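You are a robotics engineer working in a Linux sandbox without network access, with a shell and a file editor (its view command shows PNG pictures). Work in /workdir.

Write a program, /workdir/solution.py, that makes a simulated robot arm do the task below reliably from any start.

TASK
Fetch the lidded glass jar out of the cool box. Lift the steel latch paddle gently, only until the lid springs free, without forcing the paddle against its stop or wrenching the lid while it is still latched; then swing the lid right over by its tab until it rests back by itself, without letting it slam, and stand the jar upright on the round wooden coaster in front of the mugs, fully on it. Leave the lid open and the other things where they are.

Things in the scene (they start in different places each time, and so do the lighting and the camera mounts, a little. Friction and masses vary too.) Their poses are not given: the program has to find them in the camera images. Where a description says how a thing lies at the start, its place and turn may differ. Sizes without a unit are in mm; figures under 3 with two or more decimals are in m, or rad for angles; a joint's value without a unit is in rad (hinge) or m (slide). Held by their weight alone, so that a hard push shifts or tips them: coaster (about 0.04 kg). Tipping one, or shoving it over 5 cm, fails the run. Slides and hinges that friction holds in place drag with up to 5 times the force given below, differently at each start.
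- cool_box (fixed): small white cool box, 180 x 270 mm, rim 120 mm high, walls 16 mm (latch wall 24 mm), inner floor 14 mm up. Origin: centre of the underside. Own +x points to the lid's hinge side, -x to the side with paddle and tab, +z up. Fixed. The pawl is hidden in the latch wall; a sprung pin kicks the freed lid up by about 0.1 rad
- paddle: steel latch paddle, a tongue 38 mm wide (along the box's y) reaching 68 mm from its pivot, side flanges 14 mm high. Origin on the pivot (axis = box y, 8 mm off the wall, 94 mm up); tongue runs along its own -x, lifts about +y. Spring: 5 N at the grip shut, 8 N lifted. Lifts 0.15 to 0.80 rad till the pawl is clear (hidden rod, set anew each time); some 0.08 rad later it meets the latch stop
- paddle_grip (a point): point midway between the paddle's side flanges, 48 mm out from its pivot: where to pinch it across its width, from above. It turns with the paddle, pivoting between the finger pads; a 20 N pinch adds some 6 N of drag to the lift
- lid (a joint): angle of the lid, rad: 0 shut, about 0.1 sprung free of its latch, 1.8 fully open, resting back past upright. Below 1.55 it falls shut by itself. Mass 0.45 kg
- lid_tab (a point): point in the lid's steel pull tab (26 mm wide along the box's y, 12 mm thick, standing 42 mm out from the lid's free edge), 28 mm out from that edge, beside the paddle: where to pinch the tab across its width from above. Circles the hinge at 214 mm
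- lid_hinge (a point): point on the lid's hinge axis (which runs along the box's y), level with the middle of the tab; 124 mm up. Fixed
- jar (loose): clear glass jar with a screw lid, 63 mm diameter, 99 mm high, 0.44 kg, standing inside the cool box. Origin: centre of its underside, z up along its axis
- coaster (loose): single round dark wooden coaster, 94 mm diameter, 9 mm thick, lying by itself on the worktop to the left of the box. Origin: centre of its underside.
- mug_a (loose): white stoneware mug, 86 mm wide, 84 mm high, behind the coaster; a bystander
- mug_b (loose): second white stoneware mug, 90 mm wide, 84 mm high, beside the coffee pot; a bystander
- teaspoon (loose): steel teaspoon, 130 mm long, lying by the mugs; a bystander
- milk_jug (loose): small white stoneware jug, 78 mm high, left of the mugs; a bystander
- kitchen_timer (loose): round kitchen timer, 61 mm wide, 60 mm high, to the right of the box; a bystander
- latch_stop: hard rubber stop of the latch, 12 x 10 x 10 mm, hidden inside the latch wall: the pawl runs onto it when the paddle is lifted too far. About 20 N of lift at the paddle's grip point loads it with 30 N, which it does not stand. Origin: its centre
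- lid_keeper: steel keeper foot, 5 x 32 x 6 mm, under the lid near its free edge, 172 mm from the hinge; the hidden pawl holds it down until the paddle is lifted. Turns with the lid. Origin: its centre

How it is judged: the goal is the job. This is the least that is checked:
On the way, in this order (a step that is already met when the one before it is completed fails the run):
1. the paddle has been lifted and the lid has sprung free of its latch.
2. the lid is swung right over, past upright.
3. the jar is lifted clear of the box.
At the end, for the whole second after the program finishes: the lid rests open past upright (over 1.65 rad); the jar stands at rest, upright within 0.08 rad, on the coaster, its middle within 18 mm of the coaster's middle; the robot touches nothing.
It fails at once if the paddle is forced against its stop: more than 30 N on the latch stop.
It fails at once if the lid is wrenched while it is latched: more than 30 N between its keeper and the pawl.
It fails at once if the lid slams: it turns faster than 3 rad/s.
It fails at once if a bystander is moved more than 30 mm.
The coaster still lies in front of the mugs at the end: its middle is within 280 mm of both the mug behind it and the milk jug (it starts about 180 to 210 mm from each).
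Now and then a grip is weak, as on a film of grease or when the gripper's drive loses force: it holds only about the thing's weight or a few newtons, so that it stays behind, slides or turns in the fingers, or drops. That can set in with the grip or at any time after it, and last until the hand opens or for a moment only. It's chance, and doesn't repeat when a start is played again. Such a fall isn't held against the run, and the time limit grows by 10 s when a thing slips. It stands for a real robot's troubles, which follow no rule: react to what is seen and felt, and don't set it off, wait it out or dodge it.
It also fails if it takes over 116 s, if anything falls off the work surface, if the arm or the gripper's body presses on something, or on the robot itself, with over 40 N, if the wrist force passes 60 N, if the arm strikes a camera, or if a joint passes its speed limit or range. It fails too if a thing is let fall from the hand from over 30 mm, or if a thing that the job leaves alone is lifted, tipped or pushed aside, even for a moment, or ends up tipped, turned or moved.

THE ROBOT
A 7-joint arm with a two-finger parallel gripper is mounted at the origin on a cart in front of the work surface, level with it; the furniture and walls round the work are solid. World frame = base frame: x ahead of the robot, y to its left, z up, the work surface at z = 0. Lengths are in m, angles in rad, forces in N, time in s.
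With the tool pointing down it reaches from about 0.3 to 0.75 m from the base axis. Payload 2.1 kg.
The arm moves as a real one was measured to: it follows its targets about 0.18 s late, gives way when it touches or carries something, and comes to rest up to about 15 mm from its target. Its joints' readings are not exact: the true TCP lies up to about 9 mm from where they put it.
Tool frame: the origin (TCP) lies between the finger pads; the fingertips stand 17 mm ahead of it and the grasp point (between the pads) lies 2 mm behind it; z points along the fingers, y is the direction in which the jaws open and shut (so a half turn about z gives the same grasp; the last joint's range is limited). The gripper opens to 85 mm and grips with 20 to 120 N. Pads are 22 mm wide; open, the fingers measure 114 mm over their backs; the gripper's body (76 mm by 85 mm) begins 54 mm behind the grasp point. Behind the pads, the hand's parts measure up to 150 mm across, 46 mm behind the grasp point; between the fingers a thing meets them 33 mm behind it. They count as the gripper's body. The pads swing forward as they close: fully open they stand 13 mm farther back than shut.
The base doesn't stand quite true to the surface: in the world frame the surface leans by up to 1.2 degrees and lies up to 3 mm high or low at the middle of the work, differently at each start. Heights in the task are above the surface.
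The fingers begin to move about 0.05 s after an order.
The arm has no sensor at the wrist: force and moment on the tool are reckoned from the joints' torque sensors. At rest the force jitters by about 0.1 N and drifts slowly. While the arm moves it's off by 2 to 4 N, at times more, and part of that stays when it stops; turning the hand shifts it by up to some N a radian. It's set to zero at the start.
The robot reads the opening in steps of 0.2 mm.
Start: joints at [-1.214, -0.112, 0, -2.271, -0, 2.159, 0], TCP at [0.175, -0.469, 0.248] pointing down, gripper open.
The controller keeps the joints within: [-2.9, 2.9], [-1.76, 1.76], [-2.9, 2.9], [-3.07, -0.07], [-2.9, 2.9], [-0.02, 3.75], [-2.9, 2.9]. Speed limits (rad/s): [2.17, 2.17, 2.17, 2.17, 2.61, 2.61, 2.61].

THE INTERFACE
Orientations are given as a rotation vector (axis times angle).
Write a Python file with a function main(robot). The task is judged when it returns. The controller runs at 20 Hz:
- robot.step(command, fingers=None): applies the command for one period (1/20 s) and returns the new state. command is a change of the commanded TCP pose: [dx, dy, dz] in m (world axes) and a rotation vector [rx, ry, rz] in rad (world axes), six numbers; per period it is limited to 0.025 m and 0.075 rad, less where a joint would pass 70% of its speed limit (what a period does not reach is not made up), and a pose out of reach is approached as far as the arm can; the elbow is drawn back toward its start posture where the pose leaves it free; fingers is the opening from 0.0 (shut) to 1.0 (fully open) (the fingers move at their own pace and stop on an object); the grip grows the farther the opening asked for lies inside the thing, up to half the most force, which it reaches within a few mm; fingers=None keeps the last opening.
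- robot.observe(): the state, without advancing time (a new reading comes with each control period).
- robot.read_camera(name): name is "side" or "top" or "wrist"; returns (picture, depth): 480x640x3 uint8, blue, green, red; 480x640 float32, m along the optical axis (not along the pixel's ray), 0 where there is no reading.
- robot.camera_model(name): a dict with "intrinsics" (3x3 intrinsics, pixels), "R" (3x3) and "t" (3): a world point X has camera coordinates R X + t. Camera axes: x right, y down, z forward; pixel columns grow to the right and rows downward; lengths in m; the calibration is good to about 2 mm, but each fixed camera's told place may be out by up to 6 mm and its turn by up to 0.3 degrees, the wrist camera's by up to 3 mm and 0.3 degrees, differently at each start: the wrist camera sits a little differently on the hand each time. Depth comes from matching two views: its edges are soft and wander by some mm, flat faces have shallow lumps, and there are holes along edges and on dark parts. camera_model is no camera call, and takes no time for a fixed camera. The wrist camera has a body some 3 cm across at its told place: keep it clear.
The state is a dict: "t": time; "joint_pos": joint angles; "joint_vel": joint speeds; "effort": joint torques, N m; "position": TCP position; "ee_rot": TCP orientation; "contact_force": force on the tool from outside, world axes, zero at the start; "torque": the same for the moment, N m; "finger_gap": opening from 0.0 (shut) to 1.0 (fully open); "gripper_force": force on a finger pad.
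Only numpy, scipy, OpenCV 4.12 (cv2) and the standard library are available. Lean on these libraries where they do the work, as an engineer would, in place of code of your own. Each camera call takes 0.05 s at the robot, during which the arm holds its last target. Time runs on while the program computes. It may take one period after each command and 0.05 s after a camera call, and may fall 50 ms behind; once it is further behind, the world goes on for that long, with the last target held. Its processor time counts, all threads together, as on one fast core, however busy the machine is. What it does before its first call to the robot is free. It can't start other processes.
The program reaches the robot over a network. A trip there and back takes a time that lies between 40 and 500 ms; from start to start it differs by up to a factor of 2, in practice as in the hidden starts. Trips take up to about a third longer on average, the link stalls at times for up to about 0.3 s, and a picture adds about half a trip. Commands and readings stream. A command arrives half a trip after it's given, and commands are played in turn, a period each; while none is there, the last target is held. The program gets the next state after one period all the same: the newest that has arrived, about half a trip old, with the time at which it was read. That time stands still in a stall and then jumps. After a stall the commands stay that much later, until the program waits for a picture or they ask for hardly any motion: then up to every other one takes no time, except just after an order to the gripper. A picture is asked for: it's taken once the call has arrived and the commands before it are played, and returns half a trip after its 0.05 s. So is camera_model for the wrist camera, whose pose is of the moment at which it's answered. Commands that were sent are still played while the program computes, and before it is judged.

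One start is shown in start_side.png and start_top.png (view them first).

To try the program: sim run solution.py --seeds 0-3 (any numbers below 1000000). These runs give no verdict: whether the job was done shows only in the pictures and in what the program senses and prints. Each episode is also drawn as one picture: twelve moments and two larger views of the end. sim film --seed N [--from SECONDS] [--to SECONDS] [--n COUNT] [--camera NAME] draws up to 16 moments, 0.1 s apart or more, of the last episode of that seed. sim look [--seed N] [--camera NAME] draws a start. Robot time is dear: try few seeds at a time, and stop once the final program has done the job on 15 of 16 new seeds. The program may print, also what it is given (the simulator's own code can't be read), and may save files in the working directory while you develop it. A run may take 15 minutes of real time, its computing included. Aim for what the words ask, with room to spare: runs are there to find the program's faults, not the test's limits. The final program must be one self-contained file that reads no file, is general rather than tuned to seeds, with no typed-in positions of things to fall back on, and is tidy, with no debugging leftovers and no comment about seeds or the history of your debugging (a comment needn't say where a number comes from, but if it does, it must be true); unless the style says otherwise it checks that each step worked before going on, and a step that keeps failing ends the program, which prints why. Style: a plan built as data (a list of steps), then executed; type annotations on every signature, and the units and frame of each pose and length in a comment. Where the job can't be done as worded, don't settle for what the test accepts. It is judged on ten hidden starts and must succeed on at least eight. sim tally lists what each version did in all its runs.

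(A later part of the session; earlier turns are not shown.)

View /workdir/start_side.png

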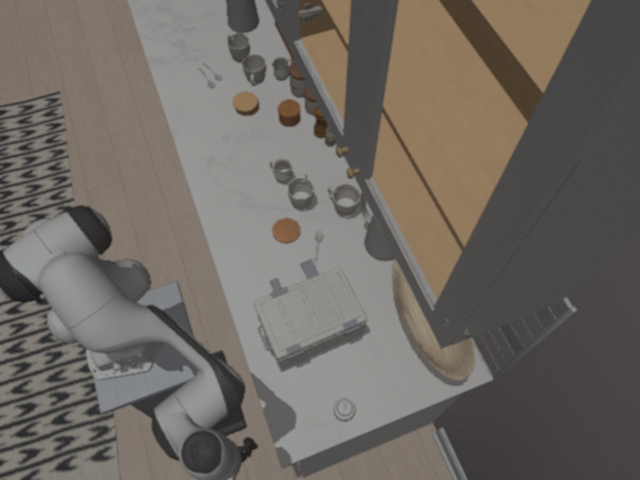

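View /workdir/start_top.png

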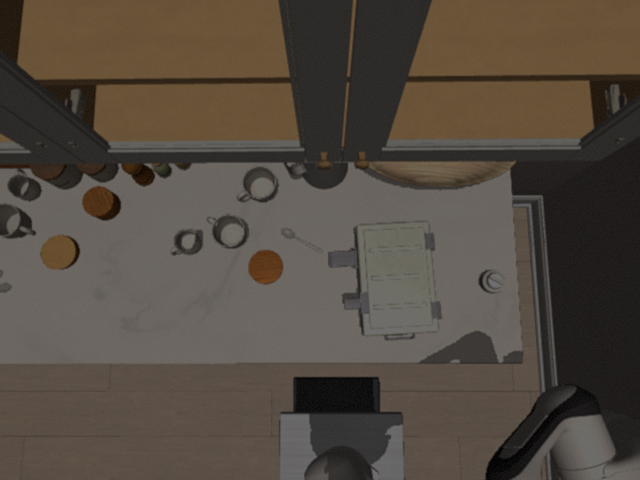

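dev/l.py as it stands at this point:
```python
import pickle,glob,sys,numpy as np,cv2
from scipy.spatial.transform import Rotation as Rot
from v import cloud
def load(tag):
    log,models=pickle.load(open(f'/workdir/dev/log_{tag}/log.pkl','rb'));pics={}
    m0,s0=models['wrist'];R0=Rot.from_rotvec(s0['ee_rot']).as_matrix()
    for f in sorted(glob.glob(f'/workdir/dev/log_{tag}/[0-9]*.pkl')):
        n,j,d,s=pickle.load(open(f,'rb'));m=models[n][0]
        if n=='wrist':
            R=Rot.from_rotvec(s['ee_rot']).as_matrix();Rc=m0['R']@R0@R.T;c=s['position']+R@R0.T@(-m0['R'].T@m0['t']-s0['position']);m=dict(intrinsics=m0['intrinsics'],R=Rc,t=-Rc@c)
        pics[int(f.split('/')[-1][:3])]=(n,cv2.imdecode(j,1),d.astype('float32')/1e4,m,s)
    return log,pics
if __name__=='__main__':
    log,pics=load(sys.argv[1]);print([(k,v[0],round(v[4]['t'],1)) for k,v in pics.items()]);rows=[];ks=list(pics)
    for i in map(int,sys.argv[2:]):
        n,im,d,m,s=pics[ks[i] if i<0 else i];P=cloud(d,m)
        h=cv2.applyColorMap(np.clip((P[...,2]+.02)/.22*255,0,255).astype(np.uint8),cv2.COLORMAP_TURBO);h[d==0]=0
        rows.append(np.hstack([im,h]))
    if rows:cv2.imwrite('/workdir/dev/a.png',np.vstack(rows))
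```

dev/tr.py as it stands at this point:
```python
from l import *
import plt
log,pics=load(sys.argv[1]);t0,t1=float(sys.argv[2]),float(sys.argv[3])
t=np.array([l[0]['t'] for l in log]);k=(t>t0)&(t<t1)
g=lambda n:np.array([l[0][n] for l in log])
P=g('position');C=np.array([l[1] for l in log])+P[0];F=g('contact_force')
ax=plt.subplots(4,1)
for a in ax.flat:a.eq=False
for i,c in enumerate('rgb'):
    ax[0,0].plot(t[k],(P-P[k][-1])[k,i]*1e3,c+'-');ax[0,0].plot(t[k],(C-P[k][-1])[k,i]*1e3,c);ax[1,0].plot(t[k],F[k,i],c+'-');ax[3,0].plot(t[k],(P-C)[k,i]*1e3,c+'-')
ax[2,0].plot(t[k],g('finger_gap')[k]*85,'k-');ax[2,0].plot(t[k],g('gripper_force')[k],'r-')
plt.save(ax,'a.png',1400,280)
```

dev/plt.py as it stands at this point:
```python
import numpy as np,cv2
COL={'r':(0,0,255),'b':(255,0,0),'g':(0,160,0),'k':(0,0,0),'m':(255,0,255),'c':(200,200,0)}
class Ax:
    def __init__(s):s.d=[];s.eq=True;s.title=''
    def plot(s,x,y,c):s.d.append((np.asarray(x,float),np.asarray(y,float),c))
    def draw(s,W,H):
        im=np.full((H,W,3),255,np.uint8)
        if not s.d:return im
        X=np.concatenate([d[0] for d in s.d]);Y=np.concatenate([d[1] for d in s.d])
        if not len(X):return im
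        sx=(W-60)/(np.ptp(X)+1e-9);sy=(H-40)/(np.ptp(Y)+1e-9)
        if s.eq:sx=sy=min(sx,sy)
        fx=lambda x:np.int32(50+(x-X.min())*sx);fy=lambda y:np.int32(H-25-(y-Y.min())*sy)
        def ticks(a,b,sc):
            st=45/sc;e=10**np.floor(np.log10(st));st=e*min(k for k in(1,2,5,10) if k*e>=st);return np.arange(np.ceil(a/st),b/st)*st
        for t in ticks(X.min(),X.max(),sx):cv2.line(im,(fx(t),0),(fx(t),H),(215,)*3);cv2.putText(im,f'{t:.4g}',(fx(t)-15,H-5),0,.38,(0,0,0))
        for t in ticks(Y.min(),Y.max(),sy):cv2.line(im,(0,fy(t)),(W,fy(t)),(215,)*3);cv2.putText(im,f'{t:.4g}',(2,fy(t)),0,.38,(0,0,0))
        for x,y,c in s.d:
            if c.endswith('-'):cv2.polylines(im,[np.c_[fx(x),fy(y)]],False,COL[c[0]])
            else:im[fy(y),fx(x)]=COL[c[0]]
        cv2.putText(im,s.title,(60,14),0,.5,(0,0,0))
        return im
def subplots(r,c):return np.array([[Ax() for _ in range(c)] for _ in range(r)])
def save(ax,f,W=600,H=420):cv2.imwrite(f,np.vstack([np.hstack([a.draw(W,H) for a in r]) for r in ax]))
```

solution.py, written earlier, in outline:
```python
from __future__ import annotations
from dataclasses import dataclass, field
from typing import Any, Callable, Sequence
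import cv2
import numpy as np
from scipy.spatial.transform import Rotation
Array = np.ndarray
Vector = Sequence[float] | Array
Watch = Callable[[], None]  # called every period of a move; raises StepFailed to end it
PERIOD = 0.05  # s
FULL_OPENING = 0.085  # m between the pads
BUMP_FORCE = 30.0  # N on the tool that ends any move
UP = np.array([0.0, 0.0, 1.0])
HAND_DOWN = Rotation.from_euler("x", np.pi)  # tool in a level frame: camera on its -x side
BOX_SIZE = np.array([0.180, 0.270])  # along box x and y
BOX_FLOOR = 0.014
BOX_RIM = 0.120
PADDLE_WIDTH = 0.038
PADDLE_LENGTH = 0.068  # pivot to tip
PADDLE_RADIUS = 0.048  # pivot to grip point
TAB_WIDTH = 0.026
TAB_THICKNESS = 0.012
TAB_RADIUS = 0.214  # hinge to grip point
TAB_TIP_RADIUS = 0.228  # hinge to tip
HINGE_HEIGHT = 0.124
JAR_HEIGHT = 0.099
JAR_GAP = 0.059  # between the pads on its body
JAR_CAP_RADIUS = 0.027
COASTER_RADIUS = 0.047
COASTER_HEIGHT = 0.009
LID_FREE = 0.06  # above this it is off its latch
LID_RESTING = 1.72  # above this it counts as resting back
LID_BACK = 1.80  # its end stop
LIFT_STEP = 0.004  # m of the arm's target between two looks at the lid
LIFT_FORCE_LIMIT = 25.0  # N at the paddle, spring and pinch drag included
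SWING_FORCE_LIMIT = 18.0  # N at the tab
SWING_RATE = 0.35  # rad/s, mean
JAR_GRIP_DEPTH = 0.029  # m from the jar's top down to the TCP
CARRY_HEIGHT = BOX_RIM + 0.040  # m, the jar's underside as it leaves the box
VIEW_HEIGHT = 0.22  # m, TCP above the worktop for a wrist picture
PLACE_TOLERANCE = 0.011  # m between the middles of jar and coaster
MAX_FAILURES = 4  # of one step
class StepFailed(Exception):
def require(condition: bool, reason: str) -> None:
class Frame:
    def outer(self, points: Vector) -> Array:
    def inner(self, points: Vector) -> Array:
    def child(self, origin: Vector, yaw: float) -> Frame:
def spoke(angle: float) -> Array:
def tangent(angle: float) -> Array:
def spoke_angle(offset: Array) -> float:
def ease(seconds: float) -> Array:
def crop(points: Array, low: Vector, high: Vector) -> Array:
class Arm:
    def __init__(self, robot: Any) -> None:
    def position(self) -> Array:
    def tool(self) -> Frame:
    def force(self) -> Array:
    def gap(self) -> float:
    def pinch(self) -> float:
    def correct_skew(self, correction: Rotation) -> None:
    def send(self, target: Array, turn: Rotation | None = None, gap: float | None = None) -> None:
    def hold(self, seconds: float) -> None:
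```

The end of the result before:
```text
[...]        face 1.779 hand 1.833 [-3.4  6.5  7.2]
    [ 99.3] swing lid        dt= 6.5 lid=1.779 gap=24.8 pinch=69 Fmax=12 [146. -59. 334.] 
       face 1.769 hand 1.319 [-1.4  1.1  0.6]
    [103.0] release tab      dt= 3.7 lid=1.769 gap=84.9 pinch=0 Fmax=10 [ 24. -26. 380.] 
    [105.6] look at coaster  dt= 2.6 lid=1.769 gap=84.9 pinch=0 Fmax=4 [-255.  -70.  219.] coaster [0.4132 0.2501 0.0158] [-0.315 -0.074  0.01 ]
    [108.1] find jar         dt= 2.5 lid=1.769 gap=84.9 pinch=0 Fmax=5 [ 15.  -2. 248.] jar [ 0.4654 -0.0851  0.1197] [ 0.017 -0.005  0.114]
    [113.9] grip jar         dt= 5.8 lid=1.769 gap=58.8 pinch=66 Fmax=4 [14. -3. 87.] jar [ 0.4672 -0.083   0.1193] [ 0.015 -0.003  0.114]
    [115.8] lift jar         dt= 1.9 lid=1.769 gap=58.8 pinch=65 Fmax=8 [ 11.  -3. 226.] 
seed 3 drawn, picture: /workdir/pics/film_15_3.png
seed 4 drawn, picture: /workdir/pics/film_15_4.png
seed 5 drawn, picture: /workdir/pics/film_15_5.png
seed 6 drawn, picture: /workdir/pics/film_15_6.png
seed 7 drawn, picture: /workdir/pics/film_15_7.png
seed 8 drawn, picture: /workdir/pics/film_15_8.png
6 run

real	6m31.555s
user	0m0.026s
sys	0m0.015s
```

```bash
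cd /workdir/dev; python3 l.py 8998 -9 -8; cp a.png b.png; python3 tr.py 8998 8 24; cp a.png c.png; cat > o4.py <<'E'
from l import *
sys.path.insert(0,'/workdir');import solution as S
import plt
log,pics=load(8998);ax=plt.subplots(1,2)
box=S.Frame(np.array([0.511,-0.105,0.001]),Rot.from_rotvec([0.018,-0.014,-1.477]));sk=Rot.from_rotvec([.024,.007,0])
ws=[k for k in pics if pics[k][0]=='wrist']
for i,c in zip(ws,'rgbkm'):
    n,im,d,m,s=pics[i];ok=(d>0)&(cv2.morphologyEx(d,cv2.MORPH_GRADIENT,np.ones((3,3)))<0.003+.025*d)
    Q=box.inner(s['position']+sk.apply(cloud(d,m)[ok]-s['position']))
    for a,y in((0,.064),(1,-.051)):q=S.crop(Q,[-.2,y-.008,-.01],[-.03,y+.008,.17]);ax[0,a].plot(q[:,0],q[:,2],c)
plt.save(ax,'a.png',800,700)
E
python3 o4.py
```

View /workdir/dev/b.png

View /workdir/dev/c.png

View /workdir/dev/a.png

```text
[(0, 'top', 0.4), (1, 'wrist', 4.3), (2, 'wrist', 6.8), (3, 'side', 9.7), (15, 'side', 18.3), (16, 'wrist', 23.3), (17, 'wrist', 25.6), (18, 'wrist', 28.4), (19, 'wrist', 32.2), (20, 'wrist', 34.9), (21, 'wrist', 38.9), (22, 'wrist', 41.7), (23, 'wrist', 45.6), (24, 'wrist', 48.4)]
```

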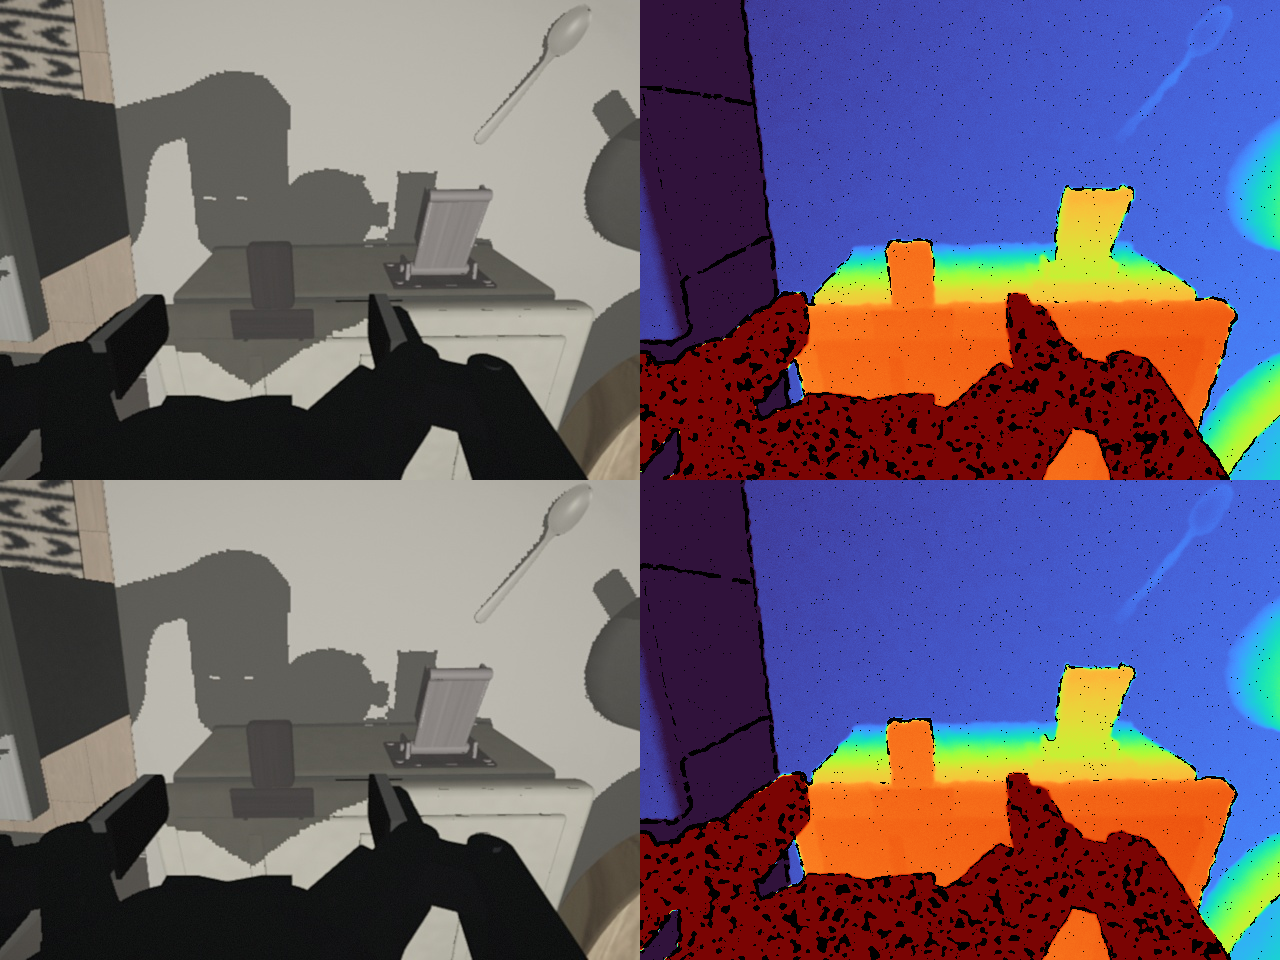

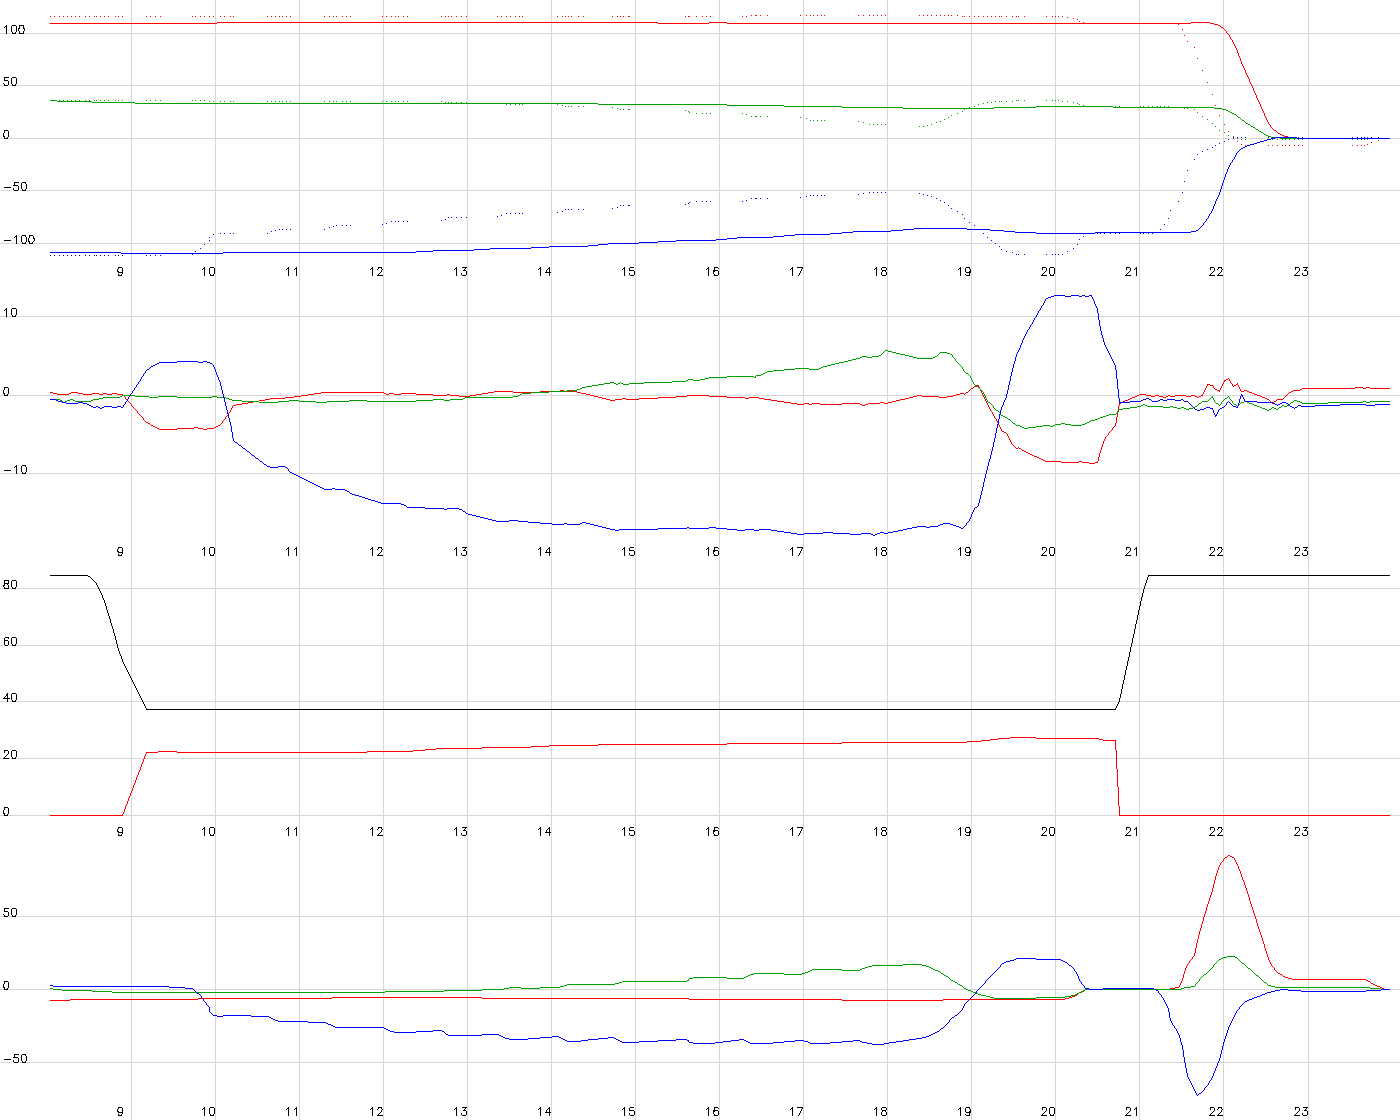

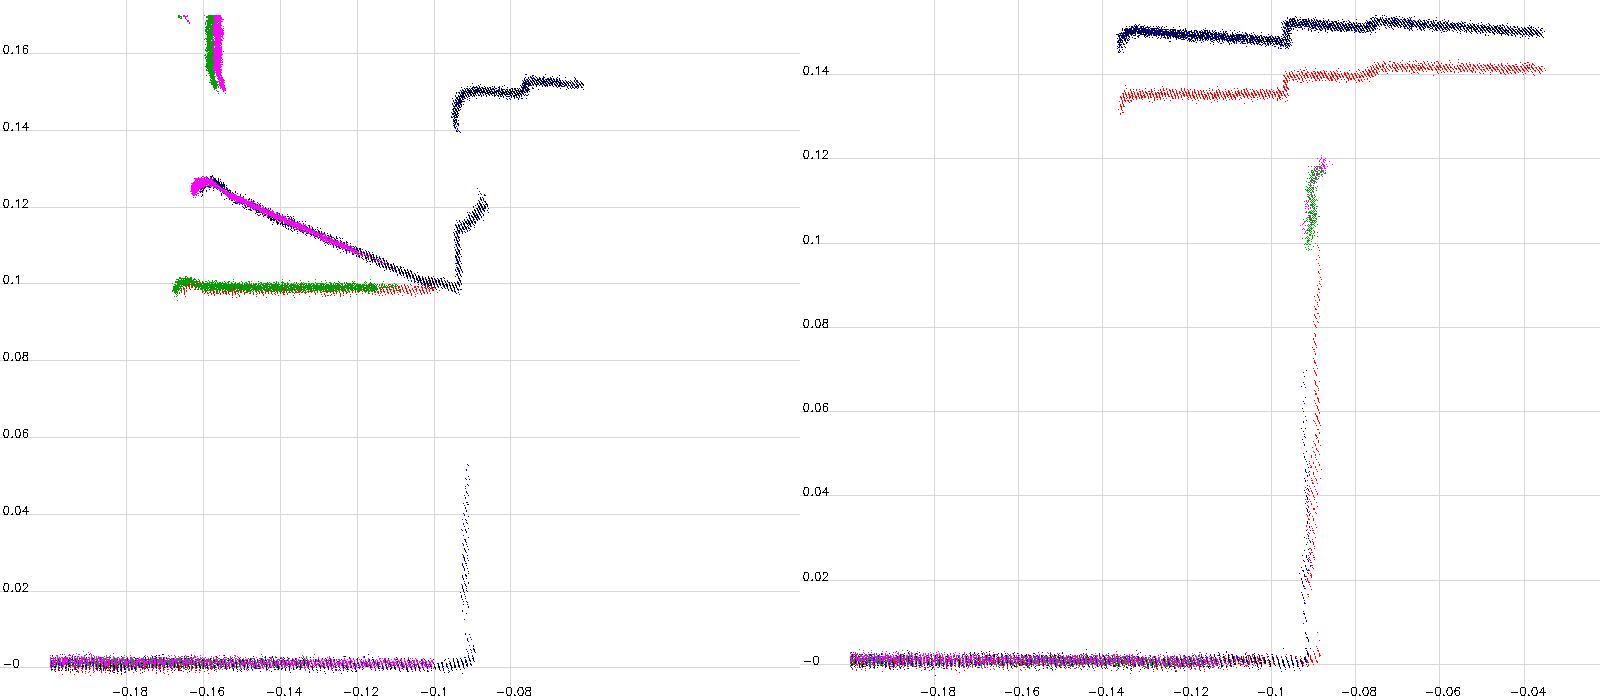

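```bash
cd /workdir/dev; python3 tr.py 8820 46 51 >/dev/null; cp a.png c.png;python3 tr.py 9150 57.5 64; python3 -c "
import cv2,numpy as np;cv2.imwrite('a.png',cv2.resize(np.hstack([cv2.imread('c.png'),cv2.imread('a.png')]),None,fx=.72,fy=.8,interpolation=cv2.INTER_AREA))"
```

View /workdir/dev/a.png

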